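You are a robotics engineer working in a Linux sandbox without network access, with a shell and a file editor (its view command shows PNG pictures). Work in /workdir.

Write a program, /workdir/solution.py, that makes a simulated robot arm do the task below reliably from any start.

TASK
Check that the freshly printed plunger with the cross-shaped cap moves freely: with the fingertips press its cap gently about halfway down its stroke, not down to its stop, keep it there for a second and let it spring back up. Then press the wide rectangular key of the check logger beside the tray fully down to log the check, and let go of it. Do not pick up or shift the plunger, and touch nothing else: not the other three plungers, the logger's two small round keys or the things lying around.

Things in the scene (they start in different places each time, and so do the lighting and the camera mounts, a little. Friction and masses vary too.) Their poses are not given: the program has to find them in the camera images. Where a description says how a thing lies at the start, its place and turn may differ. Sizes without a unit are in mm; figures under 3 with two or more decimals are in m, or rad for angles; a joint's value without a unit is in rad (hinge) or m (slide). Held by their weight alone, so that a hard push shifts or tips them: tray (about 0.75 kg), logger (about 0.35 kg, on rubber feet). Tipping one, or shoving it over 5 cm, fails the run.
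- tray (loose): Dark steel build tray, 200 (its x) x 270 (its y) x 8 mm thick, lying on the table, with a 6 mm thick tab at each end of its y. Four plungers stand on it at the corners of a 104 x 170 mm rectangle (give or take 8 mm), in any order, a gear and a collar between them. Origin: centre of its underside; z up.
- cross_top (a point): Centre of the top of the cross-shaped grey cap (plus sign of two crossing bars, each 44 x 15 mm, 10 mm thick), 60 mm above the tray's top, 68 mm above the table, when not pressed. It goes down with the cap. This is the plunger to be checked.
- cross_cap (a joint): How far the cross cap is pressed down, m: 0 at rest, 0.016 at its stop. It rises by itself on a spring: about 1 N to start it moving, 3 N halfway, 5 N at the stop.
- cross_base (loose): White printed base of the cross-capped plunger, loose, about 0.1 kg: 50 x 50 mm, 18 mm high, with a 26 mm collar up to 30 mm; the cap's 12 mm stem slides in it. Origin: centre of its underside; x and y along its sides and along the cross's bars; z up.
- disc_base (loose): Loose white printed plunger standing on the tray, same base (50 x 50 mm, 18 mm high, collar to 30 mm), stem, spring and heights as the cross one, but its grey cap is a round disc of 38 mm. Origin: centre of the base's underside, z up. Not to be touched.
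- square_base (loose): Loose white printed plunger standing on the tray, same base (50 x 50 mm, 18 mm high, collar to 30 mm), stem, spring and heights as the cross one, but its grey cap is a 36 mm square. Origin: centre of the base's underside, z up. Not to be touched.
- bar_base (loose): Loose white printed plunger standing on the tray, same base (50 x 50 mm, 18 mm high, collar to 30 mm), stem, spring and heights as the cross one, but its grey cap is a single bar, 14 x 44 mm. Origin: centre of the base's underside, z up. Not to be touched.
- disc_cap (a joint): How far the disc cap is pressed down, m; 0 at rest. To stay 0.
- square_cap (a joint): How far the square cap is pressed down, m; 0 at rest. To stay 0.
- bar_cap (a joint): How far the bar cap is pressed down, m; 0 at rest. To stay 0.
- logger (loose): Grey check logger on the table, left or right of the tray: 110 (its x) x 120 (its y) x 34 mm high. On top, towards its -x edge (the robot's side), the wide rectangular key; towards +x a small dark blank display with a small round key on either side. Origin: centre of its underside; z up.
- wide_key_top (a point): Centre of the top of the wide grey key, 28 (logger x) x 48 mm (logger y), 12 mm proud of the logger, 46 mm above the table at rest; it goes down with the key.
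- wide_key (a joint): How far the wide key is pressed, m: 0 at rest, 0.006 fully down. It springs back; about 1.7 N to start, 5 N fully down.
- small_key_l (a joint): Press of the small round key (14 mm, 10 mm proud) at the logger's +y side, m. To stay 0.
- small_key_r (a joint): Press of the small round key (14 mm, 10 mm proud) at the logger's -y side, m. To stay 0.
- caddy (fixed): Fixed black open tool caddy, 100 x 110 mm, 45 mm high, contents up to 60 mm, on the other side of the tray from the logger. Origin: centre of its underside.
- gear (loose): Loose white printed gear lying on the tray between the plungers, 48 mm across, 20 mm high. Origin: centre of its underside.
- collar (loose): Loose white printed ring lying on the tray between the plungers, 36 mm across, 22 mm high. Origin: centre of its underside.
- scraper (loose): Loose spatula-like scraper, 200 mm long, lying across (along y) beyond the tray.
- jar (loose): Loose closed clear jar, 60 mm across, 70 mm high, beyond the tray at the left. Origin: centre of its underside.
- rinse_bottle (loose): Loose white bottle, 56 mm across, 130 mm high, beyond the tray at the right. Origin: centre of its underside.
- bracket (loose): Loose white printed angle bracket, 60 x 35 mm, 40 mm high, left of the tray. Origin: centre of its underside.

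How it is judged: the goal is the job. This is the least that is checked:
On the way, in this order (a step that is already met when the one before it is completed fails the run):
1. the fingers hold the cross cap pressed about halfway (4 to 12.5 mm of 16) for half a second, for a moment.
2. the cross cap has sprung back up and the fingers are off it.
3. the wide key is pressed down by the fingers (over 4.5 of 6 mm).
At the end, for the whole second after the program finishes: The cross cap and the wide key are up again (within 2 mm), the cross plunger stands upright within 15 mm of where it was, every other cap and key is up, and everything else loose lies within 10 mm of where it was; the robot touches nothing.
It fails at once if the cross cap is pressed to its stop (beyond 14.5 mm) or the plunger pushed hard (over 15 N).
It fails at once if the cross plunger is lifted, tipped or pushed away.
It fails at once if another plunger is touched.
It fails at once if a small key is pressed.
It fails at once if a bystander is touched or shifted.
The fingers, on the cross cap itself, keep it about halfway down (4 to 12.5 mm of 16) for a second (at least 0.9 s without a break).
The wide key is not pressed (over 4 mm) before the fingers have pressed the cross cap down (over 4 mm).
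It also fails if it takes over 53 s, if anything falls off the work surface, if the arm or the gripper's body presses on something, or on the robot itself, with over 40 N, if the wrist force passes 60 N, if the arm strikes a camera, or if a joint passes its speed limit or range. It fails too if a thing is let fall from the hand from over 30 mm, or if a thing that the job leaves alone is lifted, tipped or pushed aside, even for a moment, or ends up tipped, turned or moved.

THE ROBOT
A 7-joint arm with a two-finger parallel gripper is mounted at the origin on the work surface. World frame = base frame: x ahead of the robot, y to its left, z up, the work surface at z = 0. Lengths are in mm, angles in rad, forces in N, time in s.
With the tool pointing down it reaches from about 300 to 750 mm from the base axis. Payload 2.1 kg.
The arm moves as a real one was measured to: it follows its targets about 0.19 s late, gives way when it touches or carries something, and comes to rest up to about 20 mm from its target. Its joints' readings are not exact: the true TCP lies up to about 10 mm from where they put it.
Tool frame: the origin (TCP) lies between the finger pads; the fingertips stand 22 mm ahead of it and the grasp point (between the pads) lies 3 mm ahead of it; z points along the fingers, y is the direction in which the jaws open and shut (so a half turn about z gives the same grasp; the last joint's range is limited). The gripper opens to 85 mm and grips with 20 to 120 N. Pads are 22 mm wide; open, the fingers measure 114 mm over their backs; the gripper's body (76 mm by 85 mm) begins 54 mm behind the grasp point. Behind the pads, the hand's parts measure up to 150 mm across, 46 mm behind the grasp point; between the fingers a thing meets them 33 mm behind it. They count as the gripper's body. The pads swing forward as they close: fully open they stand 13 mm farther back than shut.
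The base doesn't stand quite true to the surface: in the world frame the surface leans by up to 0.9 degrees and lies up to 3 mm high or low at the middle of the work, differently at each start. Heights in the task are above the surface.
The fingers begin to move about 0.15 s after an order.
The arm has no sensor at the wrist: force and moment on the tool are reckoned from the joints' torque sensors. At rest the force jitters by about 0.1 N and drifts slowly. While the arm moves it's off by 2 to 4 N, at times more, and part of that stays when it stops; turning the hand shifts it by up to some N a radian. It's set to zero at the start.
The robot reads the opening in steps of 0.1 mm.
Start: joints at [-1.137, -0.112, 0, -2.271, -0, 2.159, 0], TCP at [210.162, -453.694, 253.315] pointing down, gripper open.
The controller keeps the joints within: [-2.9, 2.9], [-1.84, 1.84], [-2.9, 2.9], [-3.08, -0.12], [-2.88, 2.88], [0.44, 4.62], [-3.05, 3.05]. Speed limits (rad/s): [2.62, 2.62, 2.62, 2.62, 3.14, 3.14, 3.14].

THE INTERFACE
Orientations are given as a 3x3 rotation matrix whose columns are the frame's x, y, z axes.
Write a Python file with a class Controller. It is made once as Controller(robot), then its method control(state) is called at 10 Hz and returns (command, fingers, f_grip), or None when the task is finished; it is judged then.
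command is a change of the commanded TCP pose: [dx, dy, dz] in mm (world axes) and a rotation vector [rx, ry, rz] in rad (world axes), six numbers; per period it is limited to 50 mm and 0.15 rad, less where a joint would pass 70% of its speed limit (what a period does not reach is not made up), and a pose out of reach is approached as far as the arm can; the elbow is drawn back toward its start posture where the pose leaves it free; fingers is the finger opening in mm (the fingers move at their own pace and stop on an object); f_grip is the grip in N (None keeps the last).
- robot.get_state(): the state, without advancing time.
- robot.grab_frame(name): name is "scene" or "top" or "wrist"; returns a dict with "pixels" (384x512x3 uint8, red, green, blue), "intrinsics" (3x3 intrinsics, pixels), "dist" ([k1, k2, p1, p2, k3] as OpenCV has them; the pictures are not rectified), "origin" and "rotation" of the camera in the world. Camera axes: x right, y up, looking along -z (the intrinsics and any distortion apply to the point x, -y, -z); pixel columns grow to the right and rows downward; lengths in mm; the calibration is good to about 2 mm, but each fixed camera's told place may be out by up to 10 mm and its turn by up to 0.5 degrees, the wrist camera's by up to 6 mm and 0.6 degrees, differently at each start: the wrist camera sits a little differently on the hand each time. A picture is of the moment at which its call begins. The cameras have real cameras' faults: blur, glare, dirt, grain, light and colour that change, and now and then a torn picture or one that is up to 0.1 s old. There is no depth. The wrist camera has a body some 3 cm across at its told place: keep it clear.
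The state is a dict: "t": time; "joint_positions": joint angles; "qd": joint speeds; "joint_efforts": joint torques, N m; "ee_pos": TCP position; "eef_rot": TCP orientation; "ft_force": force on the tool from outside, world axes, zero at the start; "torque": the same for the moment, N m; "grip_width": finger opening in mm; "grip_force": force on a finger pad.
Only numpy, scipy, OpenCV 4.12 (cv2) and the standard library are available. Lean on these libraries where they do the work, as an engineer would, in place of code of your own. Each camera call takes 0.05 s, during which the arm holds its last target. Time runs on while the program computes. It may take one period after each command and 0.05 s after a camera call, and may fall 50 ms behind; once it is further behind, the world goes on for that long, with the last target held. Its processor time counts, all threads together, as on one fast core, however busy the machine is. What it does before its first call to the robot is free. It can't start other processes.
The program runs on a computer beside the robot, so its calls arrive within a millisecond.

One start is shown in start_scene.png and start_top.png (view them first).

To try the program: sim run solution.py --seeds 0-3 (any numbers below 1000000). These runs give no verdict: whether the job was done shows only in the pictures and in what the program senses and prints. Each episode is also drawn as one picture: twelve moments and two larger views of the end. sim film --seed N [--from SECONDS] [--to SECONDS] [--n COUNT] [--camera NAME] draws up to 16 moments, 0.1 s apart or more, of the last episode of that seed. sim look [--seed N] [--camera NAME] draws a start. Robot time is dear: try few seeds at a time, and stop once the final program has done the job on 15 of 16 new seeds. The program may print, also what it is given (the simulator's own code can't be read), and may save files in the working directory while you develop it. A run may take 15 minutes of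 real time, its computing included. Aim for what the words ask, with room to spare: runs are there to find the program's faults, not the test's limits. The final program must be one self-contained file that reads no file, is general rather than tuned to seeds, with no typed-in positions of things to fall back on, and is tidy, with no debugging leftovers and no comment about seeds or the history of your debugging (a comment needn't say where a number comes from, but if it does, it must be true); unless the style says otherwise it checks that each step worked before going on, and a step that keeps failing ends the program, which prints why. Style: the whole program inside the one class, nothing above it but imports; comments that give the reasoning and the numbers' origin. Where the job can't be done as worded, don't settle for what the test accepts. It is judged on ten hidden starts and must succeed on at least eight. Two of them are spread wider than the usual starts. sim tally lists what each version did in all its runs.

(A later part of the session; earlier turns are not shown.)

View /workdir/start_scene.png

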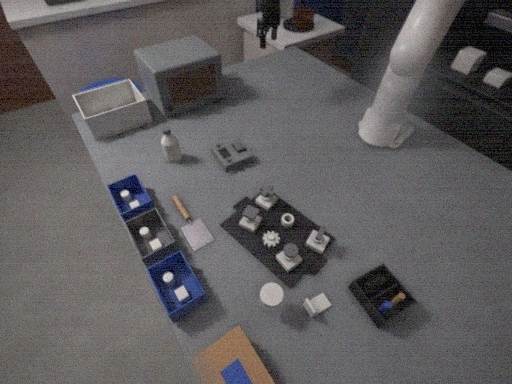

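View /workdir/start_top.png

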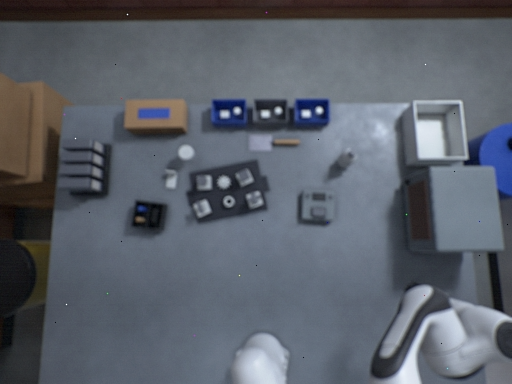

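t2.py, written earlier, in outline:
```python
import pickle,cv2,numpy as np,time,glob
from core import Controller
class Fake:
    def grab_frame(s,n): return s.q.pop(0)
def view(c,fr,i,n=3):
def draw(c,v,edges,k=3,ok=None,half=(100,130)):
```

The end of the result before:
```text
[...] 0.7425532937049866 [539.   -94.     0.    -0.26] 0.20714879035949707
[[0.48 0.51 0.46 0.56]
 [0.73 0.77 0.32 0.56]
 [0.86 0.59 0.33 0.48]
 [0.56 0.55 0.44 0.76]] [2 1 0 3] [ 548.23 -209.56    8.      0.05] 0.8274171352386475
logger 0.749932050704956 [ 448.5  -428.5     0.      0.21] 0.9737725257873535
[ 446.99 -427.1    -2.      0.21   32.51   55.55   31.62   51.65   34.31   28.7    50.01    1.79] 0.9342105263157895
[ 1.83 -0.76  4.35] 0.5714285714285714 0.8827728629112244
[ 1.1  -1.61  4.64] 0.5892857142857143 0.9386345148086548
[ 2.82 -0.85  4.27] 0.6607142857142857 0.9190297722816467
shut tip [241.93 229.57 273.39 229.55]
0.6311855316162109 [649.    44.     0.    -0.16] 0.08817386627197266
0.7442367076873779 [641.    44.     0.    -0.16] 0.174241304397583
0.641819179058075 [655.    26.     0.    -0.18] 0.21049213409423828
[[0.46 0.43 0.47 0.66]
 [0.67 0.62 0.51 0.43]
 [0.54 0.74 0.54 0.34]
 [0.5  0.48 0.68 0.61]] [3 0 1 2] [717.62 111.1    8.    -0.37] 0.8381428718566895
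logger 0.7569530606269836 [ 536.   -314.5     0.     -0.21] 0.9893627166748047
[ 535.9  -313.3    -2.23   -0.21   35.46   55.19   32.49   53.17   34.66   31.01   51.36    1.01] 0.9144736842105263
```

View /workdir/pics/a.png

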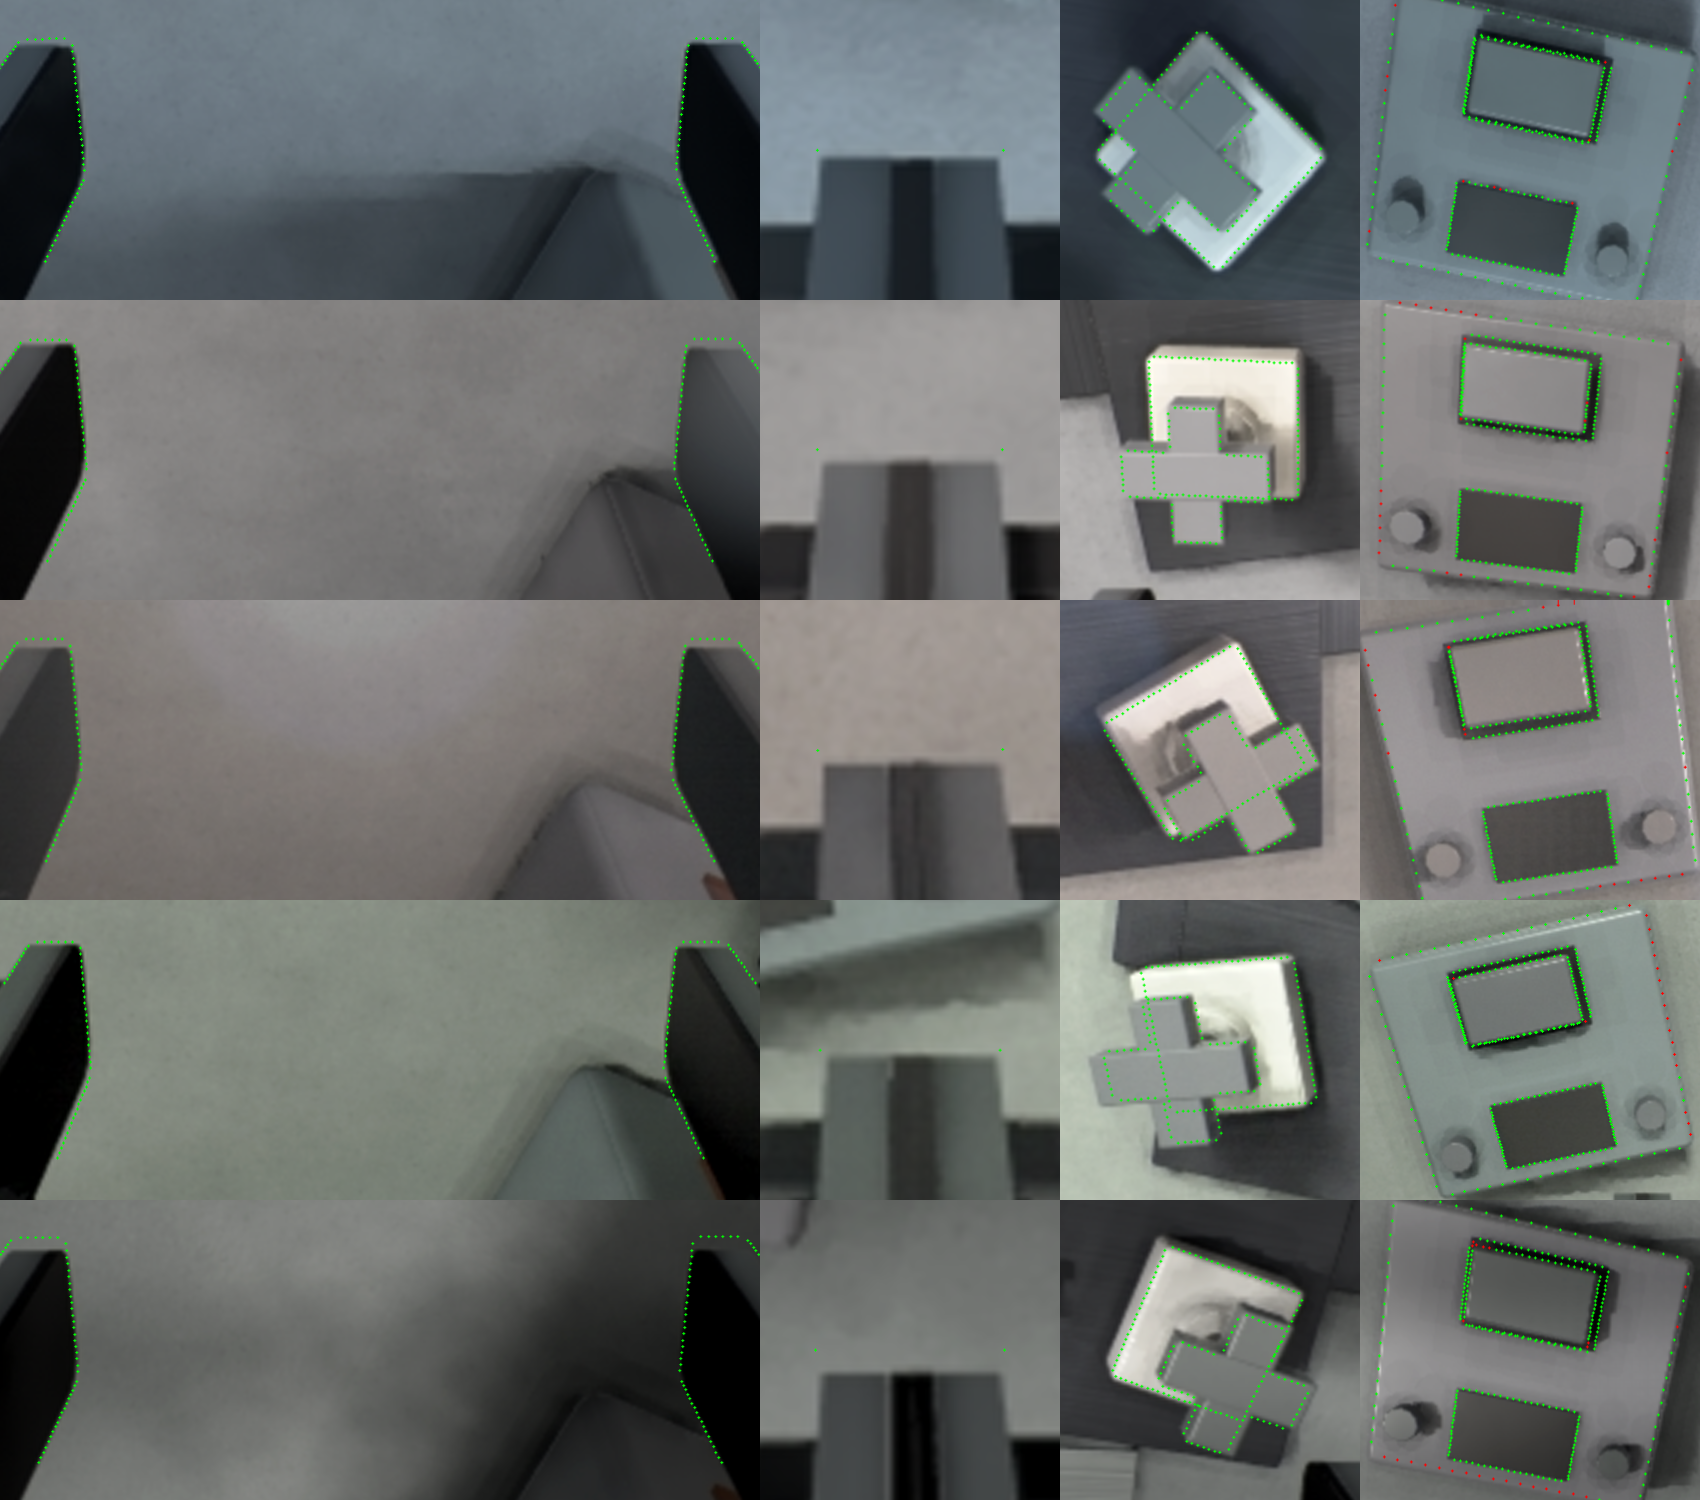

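```bash
cd /workdir; cat > t3.py <<'E'
from t2 import *
rows=[]
for p in sorted(glob.glob('data/r*.pkl')):
    fr,log=pickle.load(open(p,'rb'));c=Controller(Fake())
    v=view(c,fr,6);st=c.state;m,a,sc,e=c.calibrate(v,st)
    hand,tcp=st['eef_rot'],st['ee_pos'];inner=st['grip_width']/2
    def seg(a,b): 
        a,b=np.array(a,float),np.array(b,float);u=np.linspace(.15,.85,14)[:,None];return np.c_[a+(b-a)*u,np.tile((b-a)/np.linalg.norm(b-a),(14,1))]
    def place(p):
        t,dx=p[3:5];E=[]
        for s in (-1,1):
            E+=[seg((-11,s*(inner+t),-3),(-11,s*(inner+t),9)),seg((-11+dx,s*(inner+t),9),(-11+dx,s*inner,9)),seg((-11,s*inner,9),(11,s*inner,9)),seg((11,s*inner,9),(11,s*inner,-10))]
        return (np.vstack(E).reshape(-1,3)@hand.T).reshape(-1,6)+np.r_[p[:3],0,0,0]
    pose,ok=c.fit(v,place,np.r_[tcp-hand@m,7,1],np.r_[5,5,5,2,2.]);m=(tcp-pose[:3])@hand;print(m,pose[3:],ok.mean(),inner)
    e=place(pose);ims=[draw(c,v,e[:56],7,ok[:56],half=(220,170)),draw(c,v,e[56:],7,ok[56:],half=(220,170))]
    c.mount=m;v=view(c,fr,15)
    ims.append(draw(c,v,c.state['ee_pos']+np.array([[-11+pose[4],y,22] for y in np.linspace(-pose[3],pose[3],7)])@c.state['eef_rot'].T,7,half=(220,170)))
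    rows.append(np.vstack(ims))
    sc,tr=c.find_tray(view(c,fr,0),np.array([525.,0]),250,np.radians(np.arange(-45,46,3)),4.)
    v=view(c,fr,9);sc,tr=c.find_tray(v,tr,40,tr[3]+np.radians(np.arange(-6,7,1.5)),2.)
    corners = [tr[:2] + c.turn(tr[3])[:2, :2] @ (x, y) for x in (-52, 52) for y in (-85, 85)]
    r=[c.search(v,[c.cross(60)],k,20,8.,np.radians(np.arange(-45,45,3)),1.) for k in corners]
    print('   ',np.array([a[0] for a in r]),np.array([a[1][:2]-k for a,k in zip(r,corners)]).ravel())
cv2.imwrite('pics/a.png',cv2.convertScaleAbs(np.hstack(rows),alpha=1.6))
E
python3 t3.py
```

View /workdir/pics/a.png

```text
[ 0.95 -1.96  2.12] [6.1  2.22] 0.9464285714285714 42.672000000000004
    [0.64 0.4  0.37 0.31] [  6.  13.  -2.  -9. -12.  13. -18.  -8.]
[-0.44 -2.57  1.79] [6.01 2.46] 0.9196428571428571 42.672000000000004
    [0.27 0.29 0.74 0.31] [  2.  12.  12.  -6. -11. -10.  11.   6.]
[0.86 2.05 1.98] [6.09 2.11] 0.9464285714285714 42.672000000000004
    [0.52 0.32 0.3  0.77] [ -1.   4.   9. -12.  -8.  13.  -1.   6.]
[-3.75  1.22 -1.17] [5.95 2.3 ] 0.9375 42.672000000000004
    [0.24 0.31 0.37 0.38] [  6.   6. -12. -10. -18. -20.   1.   3.]
[ 3.21 -0.87  4.08] [5.83 2.49] 0.8571428571428571 42.672000000000004
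    [0.35 0.35 0.37 0.65] [ -5.   5. -15. -16.   2.   2.  -3.  12.]
```

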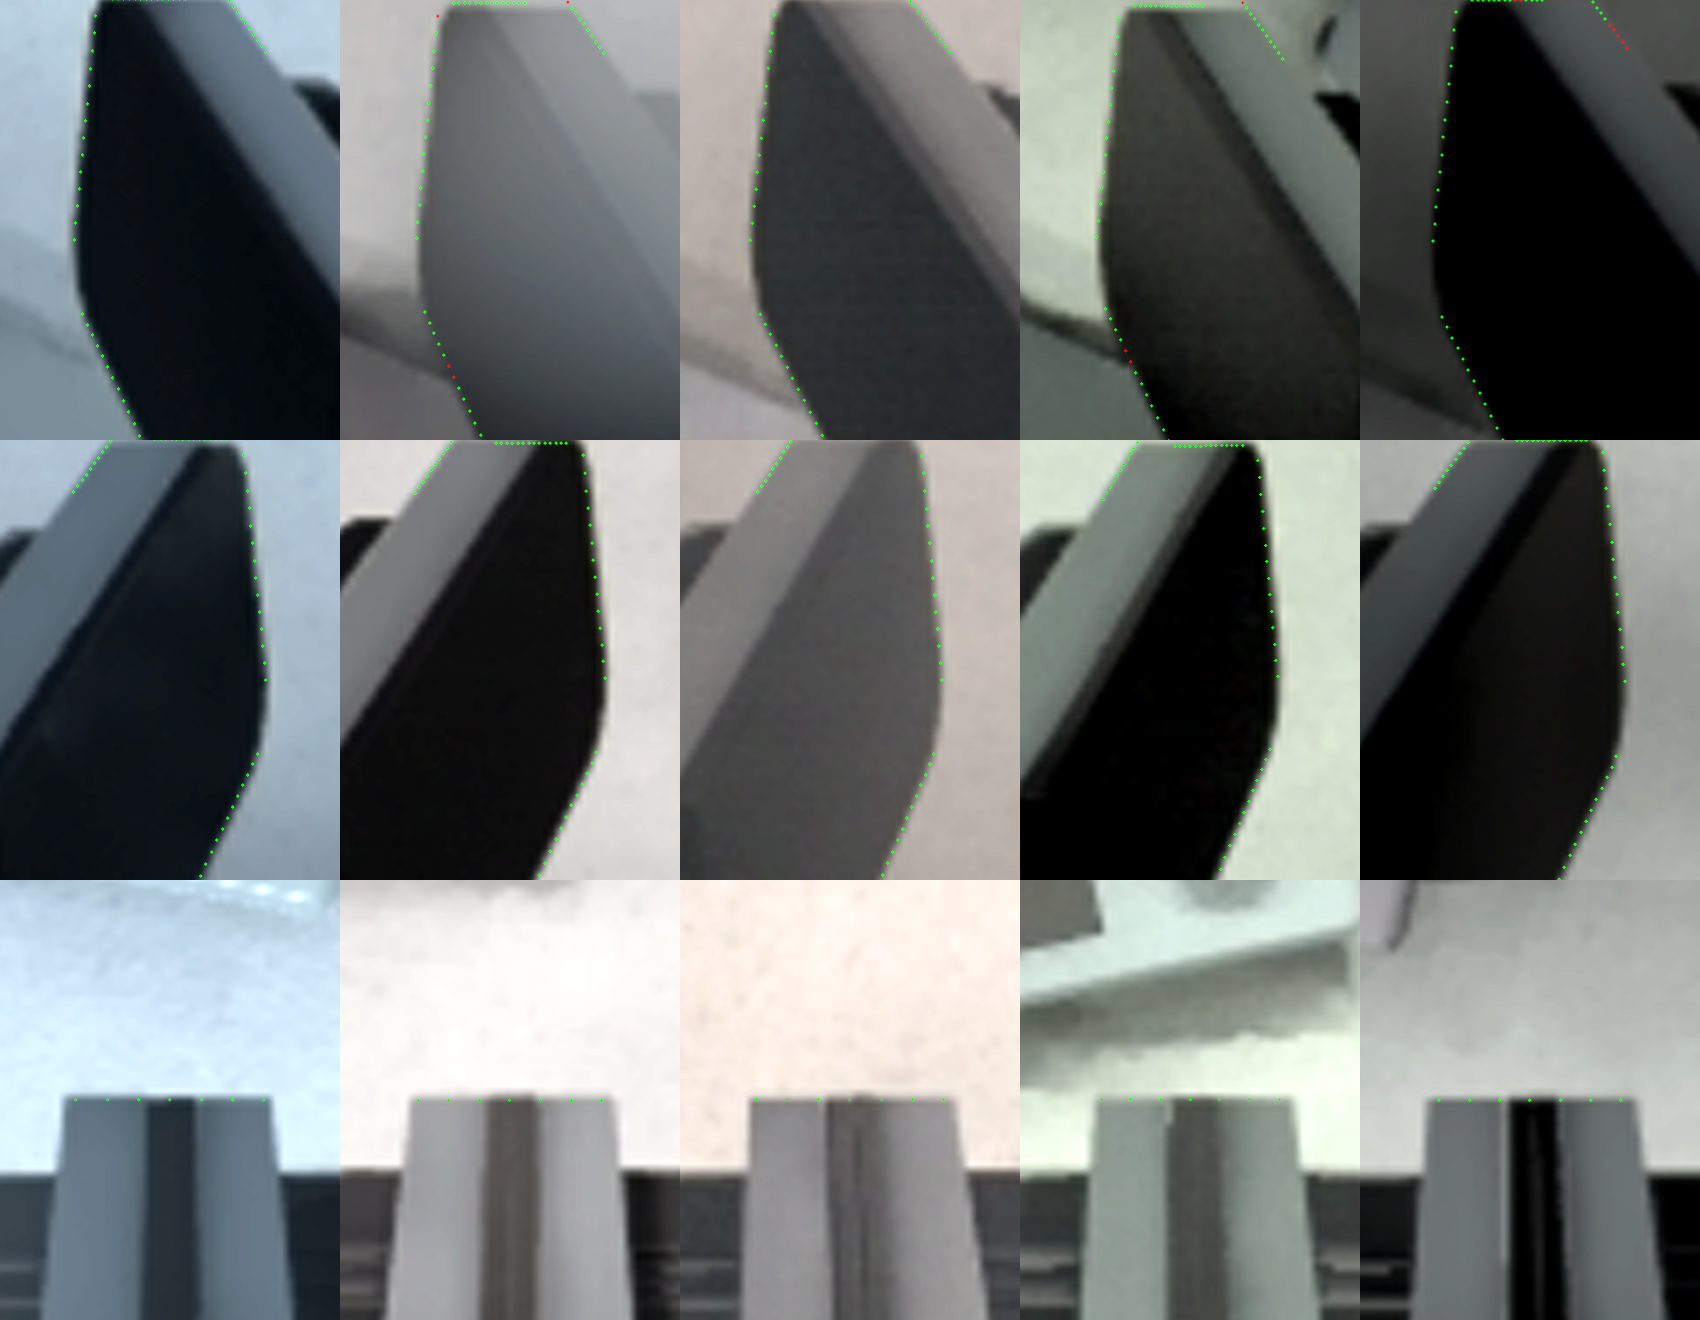

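```bash
cd /workdir; cat > solution.py <<'E'
import cv2
import numpy as np
from scipy.ndimage import map_coordinates
from scipy.optimize import least_squares
from scipy.spatial.transform import Rotation


class Controller:
    """Presses the cross plunger halfway with the shut fingertips, then the logger's wide key.

    The fixed cameras only say where to look. Whatever is touched is located by fitting its edges
    in the wrist camera, which is first calibrated on the fingers, so the errors of the joint
    readings and of the camera's mount drop out. The force estimate wanders by as much as the
    plunger's spring gives, so the cap's stroke is measured in the pictures, against its own base.

    Units are mm, rad, N and s. Edges are arrays with rows (point, tangent). A button (the plunger
    or the wide key) has its origin at the centre of its unpressed top, and its pose is
    (x, y, z, yaw, lean about x, lean about y, stroke).
    """

    TIP = 22.0          # the shut fingertips stand this far ahead of the TCP
    CAP_TOP = 68.0      # heights above the table, from the task
    KEY_TOP = 46.0
    HALF_STROKE = 8.0   # of the cap's 16 mm
    HOVER = 70.0        # from this gap the camera sees the whole cap past the shut fingers
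    KEY_FORCE = 9.0     # 5 N bottoms the key; 4 N more cover the force estimate's error
    FIXED = 1e-3        # slack that pins a pose parameter in a fit

    class Failed(Exception):
        """A step did not work, and trying again did not help or would not be safe."""

    def __init__(self, robot):
        cv2.setNumThreads(1)
        self.robot = robot
        self.state = None
        self.jaws = 85.0
        self.mount = np.zeros(3)    # correction of the wrist camera's told place, tool axes
        # Solids are boxes (size x, size y, bottom, top, moves with the stroke) that can hide edges.
        self.plunger = {
            "still": np.vstack([self.rectangle(50, 50, -42), self.rectangle(50, 50, -60)]),
            "moving": np.vstack([self.cross(0), self.cross(-10)]),
            "solids": [(50, 50, -60, -42, 0), (26, 26, -42, -30, 0), (12, 12, -30, -10, 1),
                       (44, 15, -10, 0, 1), (15, 44, -10, 0, 1)]}
        # The dark frame round the key and the display were measured in wrist camera pictures.
        self.panel = np.vstack([self.rectangle(36, 56, -12), self.rectangle(32, 52, -12, x=60)])
        self.key = {
            "still": np.vstack([self.panel, self.rectangle(28, 48, -12)]),
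            "moving": self.rectangle(28, 48, 0),
            "solids": [(28, 48, -18, 0, 1)]}
        self.steps = self.job()

    def control(self, state):
        self.state = state
        command = next(self.steps, None)
        return None if command is None else (command, self.jaws, 20.0)

    # ------------------------------------------------------------------ the job

    def job(self):
        try:
            self.calibrate()
            tray, side = self.survey()
            cap = yield from self.find_cap(tray)
            yield from self.check_plunger(cap)
            key = yield from self.find_key(tray, side)
            yield from self.log_check(key)
            print("Done: the plunger moves freely and the check is logged.")
        except self.Failed as reason:
            print(f"Stopped: {reason}.")

    def calibrate(self):
        """Find the wrist camera's place from the open pads; their 85 mm gap gives the distance."""
        hand, tcp = self.state["eef_rot"], self.state["ee_pos"]
        inner, end = self.state["grip_width"] / 2, self.TIP - 13
        # Outline of a 22 mm wide pad as the camera sees it. Measured in its pictures: the pad is
        # 6.2 mm thick, and its rounded corner sets the near edge of its end back to x = -8.7.
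        lines = [line for a, b in ((inner, inner + 6.2), (-inner, -inner - 6.2)) for line in (
            [(-11, b, end - 12), (-11, b, end - 2)], [(-8.7, b, end), (-8.7, a, end)],
            [(-9, a, end), (9, a, end)], [(11, a, end - 2), (11, a, end - 19)])]
        pads = self.moved(np.vstack([self.chain(line, 0.7) for line in lines]), hand, 0)
        ends = pads[abs(pads[:, 5]) < 0.5]
        for _ in range(3):
            view = self.look("wrist")
            _, guess = max((self.search(view, ends, tcp + (0, 0, dz), 10, [0.0], 0.5)
                            for dz in range(-8, 9, 2)), key=lambda found: found[0])
            seen_tcp, agree = self.fit(view, lambda p: pads + np.r_[p, 0, 0, 0], guess[:3], np.full(3, 5.0))
            print("DBG mount", (tcp - seen_tcp) @ hand, agree.mean())
            if agree.mean() > 0.5:
                self.mount = (tcp - seen_tcp) @ hand
                return
        raise self.Failed("the wrist camera does not show the fingers")

    def survey(self):
        """Return the tray's centre and the side (+1 left, -1 right) on which the logger should be."""
        # The search covers the arm's reach of 300 to 750 mm. Glare can spoil the top view.
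        for camera in ("top", "scene", "top"):
            view = self.look(camera)
            score, tray = self.search(view, self.rectangle(200, 270, 8), (525, 0, 0), 225,
                                      np.radians(np.arange(-45, 46, 3)), 4.0)
            print("DBG tray", camera, score, tray)
            if score > 0.5:
                # The black caddy is the darkest thing beside the tray; the logger is opposite it.
                right, left = (cv2.blur(self.plan(view, tray[:3] + (-80, s * 310, 30), 26, 5.0), (16, 16)).min()
                               for s in (-1, 1))
                return tray[:2], 1 if left > right else -1
        raise self.Failed("the tray was not found")

    def find_cap(self, tray):
        """Pick the cross out from above the tray, and confirm it from hovering height."""
        # The camera looks down 77 mm behind the TCP; the first view has the whole tray clear of the
        # fingers, and the others move any glare or dirt to another part of it.
        for offset in ((30, 0), (50, 50), (50, -50)):
            self.jaws = 85.0
            yield from self.move(np.r_[tray + offset, 240], 0.0)
            view = self.look("wrist")
            score, cap = self.search(view, self.cross(0), np.r_[tray, self.CAP_TOP], 140,
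                                     np.radians(np.arange(-45, 45, 3)), 1.0)
            print("DBG cap", self.state["t"], score, cap)
            if score < 0.45:
                continue
            self.jaws = 0.0
            yield from self.hover(cap)
            view = self.look("wrist")
            # The table's height is uncertain by some 10 mm; the cap's apparent size settles it.
            score, cap = max((self.search(view, self.cross(0), cap[:3] + (0, 0, dz), 15,
                                          cap[3] + np.radians([-3, 0, 3]), 0.7) for dz in range(-12, 13, 4)),
                             key=lambda found: found[0])
            print("DBG cap near", self.state["t"], score, cap)
            cap, edges, agree = self.locate(view, self.plunger, cap, (2, 2, 4, 0.05, 0.02, 0.02, self.FIXED))
            # The bar cap would match two arms of the cross, so each of the four has to be there.
            arms = [agree[(edges[:, 2] == 0) & (edges[:, :2] @ way > 8)].mean()
                    for way in ((1, 0), (0, 1), (-1, 0), (0, -1))]
            print("DBG cap fit", cap, agree.mean(), np.array(arms))
            if score > 0.45 and min(arms) > 0.4:
                return cap
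        raise self.Failed("the cross-shaped cap was not found")

    def check_plunger(self, cap):
        """Press the cap halfway, keep it there, let go and see that it is up again."""
        try:
            cap = yield from self.press_cap(cap)
        except self.Failed:
            yield from self.lift(cap)
            raise
        yield from self.lift(cap)
        if not (yield from self.is_up(self.plunger, cap)):
            raise self.Failed("the cap did not spring back, so the check is not logged")

    def press_cap(self, cap):
        yield from self.move(cap[:3] + (0, 0, self.TIP + 25), cap[3], speed=100.0, rest=0)
        forces, start = [], self.state["t"]
        while cap[6] < self.HALF_STROKE - 0.7:
            gap = self.gap(cap)
            view = self.look("wrist", 1)
            if gap > 6:
                cap, _, agree = self.locate(view, self.plunger, cap, (0.5, 0.5, 0.1, 0.005, 0.003, 0.003, self.FIXED))
                forces.append(self.state["ft_force"][2])
            else:
                cap, _, agree = self.locate(view, self.plunger, cap, (0.5, 0.5, *[self.FIXED] * 4, 3))
            load = self.state["ft_force"][2] - np.median(forces[-8:])
            print("DBG", round(self.state["t"], 2), "gap %.2f load %.1f agree %.2f" % (gap, load, agree.mean()),
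                  cap[:3], np.degrees(cap[3:6]), round(cap[6], 2), self.state["ee_pos"][:2] - cap[:2])
            if load > 8 or gap < -12 or self.state["t"] > start + 12:
                raise self.Failed("the cap does not go down as it should")
            togo = gap + self.HALF_STROKE if gap > 0 else self.HALF_STROKE - cap[6]
            yield self.creep(cap, np.clip(0.13 * togo, 0.5, 2.0))
        start = self.state["t"]
        while self.state["t"] < start + 1.2:
            cap, _, agree = self.locate(self.look("wrist", 1), self.plunger, cap, (0.5, 0.5, *[self.FIXED] * 4, 3))
            print("DBG hold gap %.2f load %.1f" % (self.gap(cap), self.state["ft_force"][2] - np.median(forces[-8:])), cap, agree.mean())
            yield np.zeros(6)
        return cap

    def find_key(self, tray, side):
        """Find the logger from above its side of the tray, and its key from hovering height."""
        for way, offset in ((side, (-80, 300)), (side, (-10, 350)), (-side, (-80, 300))):
            self.jaws = 85.0
            spot = tray + (offset[0], way * offset[1])
            yield from self.move(np.r_[spot, 290], 0.0)
            view = self.look("wrist")
            outline = np.vstack([self.panel, self.rectangle(110, 120, -12, x=28)])
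            score, key = self.search(view, outline, np.r_[spot - (40, 0), self.KEY_TOP], 170,
                                     np.radians(np.arange(-48, 49, 3)), 1.5)
            print("DBG key", self.state["t"], score, key)
            if score < 0.45:
                continue
            key, _, agree = self.locate(view, self.key, key, (2, 2, 3, 0.05, *[self.FIXED] * 3))
            print("DBG key fit", key, agree.mean())
            self.jaws = 0.0
            yield from self.hover(key)
            view = self.look("wrist")
            score, key = self.search(view, self.panel, key[:3], 10, [key[3]], 0.7)
            key, _, agree = self.locate(view, self.key, key, (2, 2, 1, 0.02, 0.01, 0.01, self.FIXED))
            print("DBG key near", score, key, agree.mean())
            if agree.mean() > 0.5:
                return key
        raise self.Failed("the logger's wide key was not found")

    def log_check(self, key):
        yield from self.move(key[:3] + (0, 0, self.TIP + 22), key[3], speed=100.0, rest=0)
        forces, start, loads = [], self.state["t"], [0, 0]
        while min(loads[-2:]) < self.KEY_FORCE:
            gap = self.gap(key)
            if gap > 5 or not forces:
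                forces.append(self.state["ft_force"][2])
            loads.append(self.state["ft_force"][2] - np.median(forces[-8:]))
            print("DBG key gap %.2f load %.1f" % (gap, loads[-1]), self.state["ee_pos"][:2] - key[:2], self.state["ft_force"][:2])
            if gap < -14 or self.state["t"] > start + 8:
                yield from self.lift(key)
                raise self.Failed("the wide key did not reach its stop")
            yield self.creep(key, 1.5 if gap > 5 else 1.0)
        for _ in range(3):
            yield np.zeros(6)
            print("DBG key hold gap %.2f load %.1f" % (self.gap(key), self.state["ft_force"][2] - np.median(forces[-8:])))
        yield from self.lift(key)
        if not (yield from self.is_up(self.key, key)):
            raise self.Failed("the wide key did not spring back")

    def is_up(self, button, pose):
        for _ in range(3):
            seen, _, agree = self.locate(self.look("wrist"), button, np.r_[pose[:6], 0], (2, 2, *[self.FIXED] * 4, 3))
            print("DBG up", self.state["t"], seen, agree.mean())
            if agree.mean() > 0.5 and seen[6] < 3:
                return True
            yield np.zeros(6)
        return False

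    # ------------------------------------------------------------------ motion

    def move(self, position, yaw, speed=300.0, rest=5):
        """Go smoothly to a pose with the tool down, then rest while the lagging arm catches up."""
        shift = position - self.state["ee_pos"]
        goal = Rotation.from_euler("xz", (np.pi, yaw))
        spin = (goal * Rotation.from_matrix(self.state["eef_rot"]).inv()).as_rotvec()
        seconds = max(np.linalg.norm(shift) / speed + 0.3, np.linalg.norm(spin) / 0.7)
        for share in np.diff(0.5 - 0.5 * np.cos(np.linspace(0, np.pi, int(10 * seconds) + 2))):
            yield share * np.r_[shift, spin]
        for _ in range(rest):
            yield np.zeros(6)

    def hover(self, pose):
        yield from self.move(pose[:3] + (0, 0, self.TIP + self.HOVER), pose[3], speed=200.0)

    def lift(self, pose):
        """Rise straight off a button, slowly at first so that it follows the fingers up."""
        rise = self.HOVER - self.gap(pose)
        for share in np.diff(0.5 - 0.5 * np.cos(np.linspace(0, np.pi, 15))):
            yield np.r_[0, 0, share * rise, 0, 0, 0]
        for _ in range(4):
            yield np.zeros(6)

    def creep(self, pose, down):
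        """One step down that also steers the fingertips over the button's centre."""
        return np.r_[np.clip(0.15 * (pose[:2] - self.tip()[:2]), -1, 1), -down, 0, 0, 0]

    def tip(self):
        return self.state["ee_pos"] + self.TIP * self.state["eef_rot"][:, 2]

    def gap(self, pose):
        """Height of the fingertips above a button's unpressed top."""
        return self.tip()[2] - pose[2]

    # ------------------------------------------------------------------ shapes

    @staticmethod
    def chain(corners, spacing=2.0):
        """Edges along a line through 3D corners, leaving out the corners themselves."""
        corners = np.array(corners, float)
        rows = []
        for a, b in zip(corners, corners[1:]):
            length = np.linalg.norm(b - a)
            points = np.linspace(a, b, max(3, round(length / spacing) + 1))[1:-1]
            rows += [np.r_[point, (b - a) / length] for point in points]
        return np.array(rows)

    def rectangle(self, size_x, size_y, z, x=0.0):
        signs = ((1, 1), (-1, 1), (-1, -1), (1, -1), (1, 1))
        return self.chain([(x + i * size_x / 2, j * size_y / 2, z) for i, j in signs])

    def cross(self, z):
        """Outline of two crossing bars of 44 x 15 mm."""
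        arm = self.chain([(7.5, -7.5, z), (22, -7.5, z), (22, 7.5, z), (7.5, 7.5, z)], 1.5)
        return np.vstack([self.moved(arm, turn, 0) for turn in
                          Rotation.from_euler("z", [[0], [90], [180], [270]], degrees=True).as_matrix().round()])

    @staticmethod
    def moved(edges, turn, shift):
        return np.c_[edges[:, :3] @ turn.T + shift, edges[:, 3:] @ turn.T]

    # ------------------------------------------------------------------ vision

    def look(self, camera, count=3):
        """A view with a log-brightness picture, in which an edge's contrast ignores the lighting.

        The median of three frames removes a torn one. The offset of 25 tames grain in the blacks.
        """
        frames = [self.robot.grab_frame(camera) for _ in range(count)]
        grey = np.median([frame["pixels"].mean(axis=2, dtype=np.float32) for frame in frames], axis=0)
        view = dict(frames[-1], grey=cv2.GaussianBlur(np.log(grey + 25), (0, 0), 0.7))
        if camera == "wrist":
            view["origin"] = view["origin"] + self.state["eef_rot"] @ self.mount
        return view

    @staticmethod
    def project(view, points):
        """Pixels of world points. (cv2.projectPoints also works out Jacobians, too slow for plans.)"""
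        local = (points - view["origin"]) @ view["rotation"]
        x, y = -local[..., 0] / local[..., 2], local[..., 1] / local[..., 2]
        k1, k2, p1, p2, k3 = view["dist"]
        r2 = x * x + y * y
        radial = 1 + r2 * (k1 + r2 * (k2 + r2 * k3))
        bent = np.stack([x * radial + 2 * p1 * x * y + p2 * (r2 + 2 * x * x),
                         y * radial + 2 * p2 * x * y + p1 * (r2 + 2 * y * y)], axis=-1)
        return bent @ view["intrinsics"][:2, :2].T + view["intrinsics"][:2, 2]

    def plan(self, view, centre, cells, step):
        """The picture laid onto the level plane through centre; columns run along x, rows along y."""
        ticks = np.arange(-cells, cells + 1) * step
        x, y = np.meshgrid(ticks, ticks)
        pixels = self.project(view, np.dstack([x, y, 0 * x]) + centre).astype(np.float32)
        return cv2.remap(view["grey"], pixels, None, cv2.INTER_LINEAR, borderMode=cv2.BORDER_REPLICATE)

    def search(self, view, outline, centre, reach, yaws, step):
        """Best (score, pose) of a level outline within reach of centre; a perfect match scores 1.

        Gradient directions are compared at doubled angle, so that it does not matter which side of
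        an edge is brighter and clutter averages to zero. Contrast beyond 2.5 % a cell adds little.
        """
        size, span = int(np.hypot(*outline[:, :2].T).max() / step) + 2, round(reach / step)
        image = self.plan(view, np.add(centre, (0, 0, outline[0, 2])), span + size, step)
        image = cv2.GaussianBlur(image, (0, 0), 0.8)
        slope = (cv2.Sobel(image, -1, 1, 0) + 1j * cv2.Sobel(image, -1, 0, 1)) / 8
        field = slope ** 2 / (abs(slope) ** 2 + 0.025 ** 2)
        field = np.dstack([field.real, field.imag]).astype(np.float32)
        found = []
        for yaw in yaws:
            edges = self.moved(outline, Rotation.from_euler("z", yaw).as_matrix(), 0)
            columns, rows = np.rint(edges[:, :2] / step).astype(int).T + size
            normals = (edges[:, 4] - 1j * edges[:, 3]) ** 2
            template = np.zeros((2 * size + 1, 2 * size + 1, 2), np.float32)
            np.add.at(template, (rows, columns), np.c_[normals.real, normals.imag] / len(edges))
            _, score, _, at = cv2.minMaxLoc(cv2.matchTemplate(field, template, cv2.TM_CCORR))
            found.append((score, np.r_[centre[:2] + (np.array(at) - span) * step, centre[2], yaw, 0, 0, 0]))
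        return max(found, key=lambda each: each[0])

    def locate(self, view, button, guess, slack):
        """Refine a button's pose. Returns it, the edges in sight, and which of them were found."""
        edges = np.vstack([button["still"], button["moving"]])
        sinks = np.outer(np.arange(len(edges)) >= len(button["still"]), (0, 0, -1, 0, 0, 0))

        def turn(pose):
            return Rotation.from_euler("zxy", pose[3:6]).as_matrix()

        def place(pose):
            return self.moved(edges + pose[6] * sinks, turn(pose), pose[:3])

        # A point is hidden if its line of sight passes through one of the button's boxes (made
        # 0.2 mm smaller, so that a box does not hide its own rim)...
        points = (edges + guess[6] * sinks)[:, :3]
        sight = (view["origin"] - guess[:3]) @ turn(guess) - points
        hidden = np.zeros(len(edges), bool)
        for size_x, size_y, bottom, top, moves in button["solids"]:
            low = np.array([-size_x / 2, -size_y / 2, bottom - moves * guess[6]]) + 0.2
            high = np.array([size_x / 2, size_y / 2, top - moves * guess[6]]) - 0.2
            cuts = np.sort([(low - points) / sight, (high - points) / sight], axis=0)
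            hidden |= np.maximum(cuts[0].max(axis=1), 0) < cuts[1].min(axis=1)
        # ... or crosses the fingertips' plane behind the shut pads, their backs or their links
        # (their outline there as measured in the pictures, with 2 mm to spare).
        if self.state["grip_width"] < 10:
            eye = (view["origin"] - self.tip()) @ self.state["eef_rot"]
            rays = (place(guess)[:, :3] - view["origin"]) @ self.state["eef_rot"]
            x, y = (eye[:2] - eye[2] * rays[:, :2] / rays[:, 2:]).T
            hidden |= (x > -10.7) & (abs(y) < 9) | (x > -5) & (abs(y) < 19) | (x > 10)
        pose, agree = self.fit(view, lambda p: place(p)[~hidden], guess, np.array(slack))
        return pose, edges[~hidden], agree

    def fit(self, view, place, guess, slack):
        """Fit the world edges place(pose) to the picture, pose staying within about slack of guess.

        Each edge point takes the best brightness step along its normal, within a reach that shrinks
        from round to round. Returns the pose and which points lie within a pixel of such a step.
        """
        pose = guess
        for reach in (4.0, 2.5, 1.5):
            edges = place(pose)
            pixels = self.project(view, edges[:, :3])
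            along = self.project(view, edges[:, :3] + edges[:, 3:]) - pixels
            normals = along[:, ::-1] * (1, -1) / np.linalg.norm(along, axis=1, keepdims=True)
            ticks = np.arange(-reach - 0.75, reach + 0.8, 0.25)
            at = pixels[:, None] + ticks[:, None] * normals[:, None]
            profile = map_coordinates(view["grey"], [at[..., 1], at[..., 0]], order=1, mode="nearest")
            slope = abs(profile[:, 4:] - profile[:, :-4])
            steps = slope[:, 1:-1] * (slope[:, 1:-1] >= np.maximum(slope[:, 2:], slope[:, :-2]))
            ticks = ticks[3:-3]
            best = (np.sqrt(steps) * np.exp(-0.5 * (ticks / reach) ** 2)).argmax(axis=1)
            contrast = steps[np.arange(len(best)), best]
            weight = contrast / np.hypot(contrast, 0.04)    # steps under 4 % a pixel may be grain
            seen = pixels + ticks[best, None] * normals

            def misses(p):
                return ((self.project(view, place(p)[:, :3]) - seen) * normals).sum(axis=1)

            # arcsinh discounts misses beyond half a pixel: shadows, glints, neighbouring edges.
            pose = least_squares(lambda p: np.r_[weight * np.arcsinh(2 * misses(p)), (p - guess) / slack],
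                                 pose, method="lm", x_scale=slack, ftol=1e-3).x
        return pose, (contrast > 0.02) & (abs(misses(pose)) < 1.0)
E
mkdir -p old; mv data/r*.pkl old/; cat solution.py rec.py > dev.py; sim run dev.py --seeds 11-12
```

```text
seed 11: ran (13.16 s, 0.41 s of it while the program computed)
  peaks (forces smoothed over 0.04 s; joint_speed as a share of its limit): {'wrist_N': 1.51, 'joint_speed': 0.19}
  printed:
    DBG mount [-3.87  1.24 -1.21] 0.927536231884058
    DBG tray top 0.6261584162712097 [521.   -88.     0.    -0.21   0.     0.     0.  ]
    DBG cap 2.9 0.6829584240913391 [ 551.  -214.    68.     0.1    0.     0.     0. ]
    DBG cap near 4.9583 0.7484456896781921 [ 546.1  -213.3    80.      0.05    0.      0.      0.  ]
    DBG cap fit [ 546.2  -213.09   83.2     0.06    0.01   -0.     -0.  ] 0.6182572614107884 [0.75 0.63 0.67 0.59]
    DBG 5.81 gap 33.33 load 0.0 agree 0.53 [ 545.79 -212.76   83.21] [3.8  0.85 0.13] -0.0 [ 4.16 -3.52]
    DBG 5.96 gap 26.57 load 0.5 agree 0.50 [ 545.43 -212.63   83.17] [4.15 0.89 0.11] -0.0 [ 4.02 -4.03]
    DBG 6.11 gap 24.84 load 0.0 agree 0.48 [ 545.54 -212.63   83.14] [4.3  0.87 0.2 ] 0.0 [ 3.93 -3.83]
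    DBG 6.26 gap 24.04 load 0.4 agree 0.50 [ 545.57 -212.41   83.11] [4.38 0.95 0.41] 0.0 [ 3.75 -3.54]
    DBG 6.41 gap 22.62 load 0.8 agree 0.51 [ 545.49 -212.34   83.09] [4.42 0.97 0.6 ] 0.0 [ 3.16 -3.  ]
    DBG 6.56 gap 20.76 load 0.2 agree 0.48 [ 545.39 -212.12   83.05] [4.45 0.85 0.64] 0.0 [ 2.5  -2.71]
    DBG 6.71 gap 18.77 load -2.0 agree 0.47 [ 545.58 -212.     83.07] [4.44 0.68 0.95] -0.0 [ 1.71 -2.41]
    DBG 6.86 gap 16.72 load -2.1 agree 0.46 [ 545.57 -212.     83.07] [4.48 0.57 1.1 ] -0.0 [ 1.26 -2.03]
    DBG 7.01 gap 14.74 load -0.3 agree 0.43 [ 545.49 -212.1    83.07] [4.41 0.53 1.22] -0.0 [ 1.  -1.6]
    DBG 7.16 gap 12.78 load 0.1 agree 0.42 [ 545.48 -211.77   83.06] [4.4  0.52 1.4 ] -0.0 [ 0.79 -1.6 ]
    DBG 7.31 gap 10.81 load 0.2 agree 0.39 [ 545.53 -211.87   83.06] [4.37 0.45 1.59] -0.0 [ 0.54 -1.28]
    DBG 7.46 gap 8.83 load -0.1 agree 0.44 [ 545.49 -211.63   83.04] [4.47 0.49 1.73] -0.0 [ 0.45 -1.33]
    DBG 7.61 gap 6.87 load -0.4 agree 0.47 [ 545.79 -211.68   83.08] [4.36 0.35 2.15] -0.0 [ 0.06 -1.1 ]
    DBG 7.76 gap 4.83 load -0.4 agree 0.51 [ 545.45 -211.49   83.08] [4.37 0.36 2.15] -1.12 [ 0.32 -1.11]
    DBG 7.91 gap 2.89 load -0.8 agree 0.55 [ 545.4  -211.62   83.08] [4.37 0.34 2.14] -0.79 [ 0.34 -0.83]
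    DBG 8.06 gap 1.08 load -0.1 agree 0.54 [ 545.23 -211.5    83.08] [4.36 0.36 2.12] -1.09 [ 0.49 -0.81]
    DBG 8.21 gap -0.46 load -0.5 agree 0.57 [ 545.22 -211.76   83.08] [4.37 0.37 2.1 ] -0.84 [ 0.49 -0.45]
    DBG 8.36 gap -1.73 load -0.4 agree 0.58 [ 545.11 -211.69   83.08] [4.36 0.39 2.08] -0.93 [ 0.57 -0.45]
    DBG 8.51 gap -2.83 load -1.1 agree 0.55 [ 545.06 -211.6    83.08] [4.36 0.42 2.06] -0.91 [ 0.57 -0.48]
    DBG 8.66 gap -3.94 load -1.2 agree 0.52 [ 544.99 -211.4    83.08] [4.37 0.43 2.05] -0.9 [ 0.57 -0.64]
    DBG 8.81 gap -5.07 load -0.8 agree 0.48 [ 544.91 -211.33   83.08] [4.38 0.45 2.03] -0.98 [ 0.58 -0.68]
    DBG 8.96 gap -6.25 load -0.5 agree 0.51 [ 544.82 -211.58   83.08] [4.38 0.44 2.01] -1.13 [ 0.58 -0.35]
    DBG 9.11 gap -7.40 load -0.2 agree 0.53 [ 544.79 -211.55   83.08] [4.38 0.47 1.99] -1.12 [ 0.56 -0.3 ]
    DBG 9.26 gap -8.56 load 0.1 agree 0.49 [ 544.69 -211.52   83.08] [4.38 0.5  1.97] -1.3 [ 0.58 -0.27]
    DBG 9.41 gap -9.74 load 0.9 agree 0.49 [ 544.61 -211.44   83.08] [4.38 0.54 1.96] -1.34 [ 0.59 -0.29]
    DBG 9.56 gap -10.94 load -0.4 agree 0.49 [ 544.57 -211.58   83.08] [4.38 0.53 1.94] -1.27 [ 0.56 -0.12]
    DBG 9.71 gap -11.77 load 1.7 agree 0.50 [ 544.47 -211.53   83.08] [4.37 0.53 1.91] -1.06 [ 0.63 -0.19]
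    DBG 9.86 gap -11.94 load 2.2 agree 0.50 [ 544.44 -211.55   83.08] [4.36 0.54 1.89] -0.9 [ 0.66 -0.15]
    DBG 10.01 gap -12.55 load 2.3 agree 0.51 [ 544.41 -211.52   83.08] [4.36 0.54 1.87] -0.42 [ 0.68 -0.16]
    Stopped: the cap does not go down as it should.
    data/r01939.pkl
seed 12: ran (27.27 s, 0.57 s of it while the program computed)
  peaks (forces smoothed over 0.04 s; joint_speed as a share of its limit): {'wrist_N': 15.72, 'joint_speed': 0.28}
  printed:
    DBG mount [ 3.05 -0.86  4.17] 0.9057971014492754
    DBG tray top 0.7467747926712036 [641.    44.     0.    -0.16   0.     0.     0.  ]
    DBG cap 3.5167 0.6730471253395081 [718.   112.    68.    -0.37   0.     0.     0.  ]
    DBG cap near 5.3417 0.7280694246292114 [714.5  113.4   68.    -0.37   0.     0.     0.  ]
    DBG cap fit [712.56 114.29  73.86  -0.35  -0.02  -0.02  -0.  ] 0.889344262295082 [1.   0.96 0.7  1.  ]
    DBG 6.29 gap 32.32 load 0.0 agree 0.94 [712.03 114.95  73.96] [-20.2   -1.14  -1.4 ] -0.0 [ 3.96 -0.06]
    DBG 6.44 gap 26.13 load -0.1 agree 0.95 [711.75 115.04  74.01] [-20.05  -1.03  -1.54] -0.0 [3.86 0.48]
    DBG 6.59 gap 24.91 load 0.4 agree 0.96 [711.77 115.08  74.07] [-20.15  -1.01  -1.43] -0.0 [3.86 0.55]
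    DBG 6.74 gap 23.87 load 1.7 agree 0.99 [711.73 115.09  74.15] [-20.18  -1.01  -1.55] -0.0 [3.79 0.46]
    DBG 6.89 gap 22.08 load 0.5 agree 0.92 [711.69 115.16  74.18] [-20.04  -1.03  -1.68] -0.0 [3.24 0.31]
    DBG 7.04 gap 20.15 load 0.5 agree 0.96 [711.51 115.23  74.2 ] [-20.14  -1.    -1.58] -0.0 [2.7  0.19]
    DBG 7.19 gap 18.30 load 0.0 agree 0.92 [711.48 115.28  74.23] [-20.09  -1.1   -1.76] -0.0 [2.05 0.08]
    DBG 7.34 gap 16.53 load 0.5 agree 0.98 [711.49 115.29  74.27] [-19.99  -1.06  -1.68] -0.0 [1.46 0.06]
    DBG 7.49 gap 14.62 load 0.3 agree 0.92 [711.44 115.29  74.29] [-20.2   -1.1   -1.77] -0.0 [1.06 0.01]
    DBG 7.64 gap 12.62 load 0.2 agree 0.94 [711.46 115.44  74.33] [-20.22  -1.2   -1.75] -0.0 [ 0.72 -0.12]
    DBG 7.79 gap 10.56 load -0.4 agree 0.96 [711.46 115.51  74.37] [-19.88  -1.18  -1.72] -0.0 [ 0.51 -0.19]
    DBG 7.94 gap 8.53 load -0.1 agree 0.93 [711.44 115.54  74.42] [-19.99  -1.16  -1.66] -0.0 [ 0.38 -0.18]
    DBG 8.09 gap 6.50 load -0.1 agree 0.91 [711.35 115.6   74.45] [-20.03  -1.19  -1.67] -0.0 [ 0.38 -0.21]
    DBG 8.24 gap 4.48 load -0.8 agree 0.94 [711.2  115.77  74.45] [-20.04  -1.23  -1.71] -0.88 [ 0.46 -0.33]
    DBG 8.39 gap 2.56 load -0.7 agree 0.95 [711.18 115.8   74.45] [-20.05  -1.26  -1.77] -0.64 [ 0.45 -0.28]
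    DBG 8.54 gap 1.53 load -0.3 agree 0.95 [711.09 115.87  74.45] [-20.05  -1.3   -1.83] -0.12 [ 0.54 -0.33]
    DBG 8.69 gap 1.27 load 0.1 agree 0.95 [711.04 115.91  74.45] [-20.03  -1.34  -1.89] -0.07 [ 0.57 -0.37]
    DBG 8.84 gap 0.55 load 0.8 agree 0.95 [710.95 115.96  74.45] [-20.01  -1.37  -1.95] 0.45 [ 0.66 -0.4 ]
    DBG 8.99 gap -0.40 load 1.8 agree 0.95 [710.94 116.02  74.45] [-20.02  -1.41  -2.01] 1.29 [ 0.68 -0.44]
    DBG 9.14 gap -1.23 load 3.0 agree 0.93 [710.87 116.08  74.45] [-20.02  -1.45  -2.06] 1.96 [ 0.75 -0.52]
    DBG 9.29 gap -1.83 load 3.3 agree 0.95 [710.79 116.13  74.45] [-20.02  -1.48  -2.1 ] 2.36 [ 0.83 -0.54]
    DBG 9.44 gap -2.31 load 2.9 agree 0.93 [710.74 116.18  74.45] [-20.01  -1.51  -2.15] 2.75 [ 0.89 -0.58]
    DBG 9.59 gap -2.77 load 3.0 agree 0.93 [710.71 116.2   74.45] [-20.    -1.54  -2.19] 3.2 [ 0.91 -0.6 ]
    DBG 9.74 gap -3.23 load 3.2 agree 0.95 [710.69 116.24  74.45] [-19.98  -1.56  -2.21] 3.61 [ 0.93 -0.6 ]
    DBG 9.89 gap -3.66 load 2.7 agree 0.94 [710.68 116.28  74.45] [-19.98  -1.58  -2.25] 4.02 [ 0.94 -0.67]
    DBG 10.04 gap -4.02 load 2.7 agree 0.95 [710.64 116.28  74.45] [-19.99  -1.59  -2.28] 4.36 [ 0.97 -0.63]
    DBG 10.19 gap -4.36 load 2.1 agree 0.96 [710.59 116.33  74.45] [-20.01  -1.61  -2.3 ] 4.58 [ 1.01 -0.68]
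    DBG 10.34 gap -4.68 load 1.7 agree 0.96 [710.59 116.34  74.45] [-20.01  -1.62  -2.33] 4.91 [ 1.01 -0.69]
    DBG 10.49 gap -4.98 load 1.7 agree 0.98 [710.55 116.36  74.45] [-20.01  -1.64  -2.35] 5.19 [ 1.04 -0.69]
    DBG 10.64 gap -5.30 load 2.2 agree 0.97 [710.55 116.38  74.45] [-20.    -1.66  -2.37] 5.55 [ 1.03 -0.69]
    DBG 10.79 gap -5.63 load 2.5 agree 0.96 [710.55 116.4   74.45] [-20.    -1.66  -2.39] 5.89 [ 1.02 -0.71]
    DBG 10.94 gap -5.93 load 2.6 agree 0.95 [710.51 116.43  74.45] [-19.99  -1.68  -2.41] 6.16 [ 1.05 -0.72]
    DBG 11.09 gap -6.26 load 2.5 agree 0.95 [710.47 116.44  74.45] [-19.99  -1.69  -2.42] 6.41 [ 1.08 -0.73]
    DBG 11.24 gap -6.58 load 2.2 agree 0.95 [710.45 116.48  74.45] [-20.    -1.69  -2.44] 6.69 [ 1.09 -0.77]
    DBG 11.39 gap -6.90 load 2.7 agree 0.95 [710.43 116.49  74.45] [-20.01  -1.71  -2.45] 7.0 [ 1.1  -0.75]
    DBG 11.54 gap -7.23 load 3.5 agree 0.95 [710.4  116.49  74.45] [-20.03  -1.71  -2.48] 7.32 [ 1.11 -0.73]
    DBG hold gap -7.54 load 3.4 [710.39 116.49  74.45  -0.35  -0.03  -0.04   7.65] 0.9454545454545454
    DBG hold gap -7.85 load 4.1 [710.39 116.5   74.45  -0.35  -0.03  -0.04   7.99] 0.9515151515151515
    DBG hold gap -7.96 load 4.4 [710.37 116.51  74.45  -0.35  -0.03  -0.04   8.11] 0.9454545454545454
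    DBG hold gap -7.97 load 4.0 [710.38 116.51  74.45  -0.35  -0.03  -0.04   8.09] 0.9515151515151515
    DBG hold gap -7.97 load 3.9 [710.37 116.52  74.45  -0.35  -0.03  -0.04   8.08] 0.9515151515151515
    DBG hold gap -7.98 load 3.9 [710.35 116.53  74.45  -0.35  -0.03  -0.04   8.08] 0.9515151515151515
    DBG hold gap -7.99 load 3.9 [710.35 116.52  74.45  -0.35  -0.03  -0.04   8.06] 0.9454545454545454
    DBG hold gap -7.99 load 3.9 [710.33 116.52  74.45  -0.35  -0.03  -0.05   8.05] 0.9393939393939394
    DBG up 14.6917 [711.34 117.85  74.45  -0.35  -0.03  -0.04  -2.57] 0.539906103286385
    DBG key 17.1417 0.799839437007904 [ 510.5  -310.     46.     -0.21    0.      0.      0.  ]
    DBG key fit [ 510.38 -309.11   46.02   -0.21   -0.     -0.      0.  ] 0.9239130434782609
    DBG key near 0.40287578105926514 [ 513.46 -305.94   44.86   -0.2    -0.01   -0.05    0.  ] 0.8445945945945946
    DBG key gap 30.32 load 0.0 [-1.8   1.78] [0.37 1.69]
    DBG key gap 25.08 load -0.5 [-1.27  1.93] [-0.79 -0.42]
    DBG key gap 22.57 load 1.1 [-0.99  1.95] [-1.75  0.2 ]
    DBG key gap 21.73 load -0.0 [-0.79  1.77] [-0.96  1.08]
    DBG key gap 21.31 load -0.5 [-0.68  1.5 ] [-1.67  1.65]
    DBG key gap 20.58 load -0.7 [-0.63  1.27] [-1.06  1.11]
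    DBG key gap 19.38 load -0.6 [-0.63  1.11] [-1.11 -0.26]
    DBG key gap 17.82 load 0.2 [-0.65  1.04] [-1.53  0.88]
    DBG key gap 16.13 load 0.0 [-0.67  1.01] [-1.98 -0.34]
    DBG key gap 14.48 load 0.0 [-0.66  1.01] [-0.86 -0.41]
    DBG key gap 12.91 load 0.4 [-0.66  0.98] [-1.33 -0.98]
    DBG key gap 11.40 load 0.9 [-0.66  0.95] [-0.92 -0.  ]
    DBG key gap 9.92 load 1.8 [-0.66  0.92] [-1.99  0.13]
    DBG key gap 9.27 load 2.3 [-0.63  0.89] [-1.91 -0.28]
    DBG key gap 9.15 load 2.1 [-0.64  0.86] [-2.31 -0.13]
    DBG key gap 8.70 load 2.4 [-0.64  0.86] [-2.07 -0.17]
    DBG key gap 7.84 load 1.5 [-0.63  0.82] [-2.91  0.64]
    DBG key gap 6.84 load 0.3 [-0.63  0.8 ] [-1.87  1.31]
    DBG key gap 5.95 load 1.7 [-0.61  0.78] [-2.04  1.2 ]
    DBG key gap 5.17 load 1.3 [-0.59  0.76] [-1.59  1.68]
    DBG key gap 4.41 load 1.8 [-0.6   0.76] [-2.94  1.44]
    DBG key gap 3.65 load 3.8 [-0.57  0.73] [-4.29  2.01]
    DBG key gap 3.61 load 4.2 [-0.58  0.7 ] [-4.23  3.1 ]
    DBG key gap 3.61 load 4.1 [-0.6   0.68] [-4.15  2.  ]
    DBG key gap 3.62 load 4.2 [-0.59  0.68] [-4.3   1.99]
    DBG key gap 3.60 load 4.4 [-0.6   0.68] [-4.19  1.85]
    DBG key gap 3.58 load 4.7 [-0.62  0.66] [-4.41  2.01]
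    DBG key gap 3.55 load 5.4 [-0.63  0.66] [-4.75  2.12]
    DBG key gap 3.53 load 6.3 [-0.63  0.63] [-5.11  2.12]
    DBG key gap 3.50 load 6.8 [-0.63  0.62] [-5.53  2.06]
    DBG key gap 3.46 load 7.0 [-0.65  0.62] [-5.54  2.27]
    DBG key gap 3.44 load 7.8 [-0.65  0.61] [-5.81  2.11]
    DBG key gap 3.42 load 8.4 [-0.65  0.59] [-5.96  2.23]
    DBG key gap 3.39 load 9.1 [-0.65  0.58] [-5.93  2.36]
    DBG key gap 3.36 load 9.5 [-0.67  0.57] [-6.13  2.64]
    DBG key hold gap 3.31 load 10.2
    DBG key hold gap 3.31 load 10.3
    DBG key hold gap 3.31 load 10.2
    DBG up 25.825 [ 512.86 -306.42   44.86   -0.2    -0.01   -0.05   -3.67] 0.6172839506172839
    Done: the plunger moves freely and the check is logged.
    data/r37745.pkl
seed 11 drawn, picture: /workdir/pics/film_8_11.png
seed 12 drawn, picture: /workdir/pics/film_8_12.png
2 run
```

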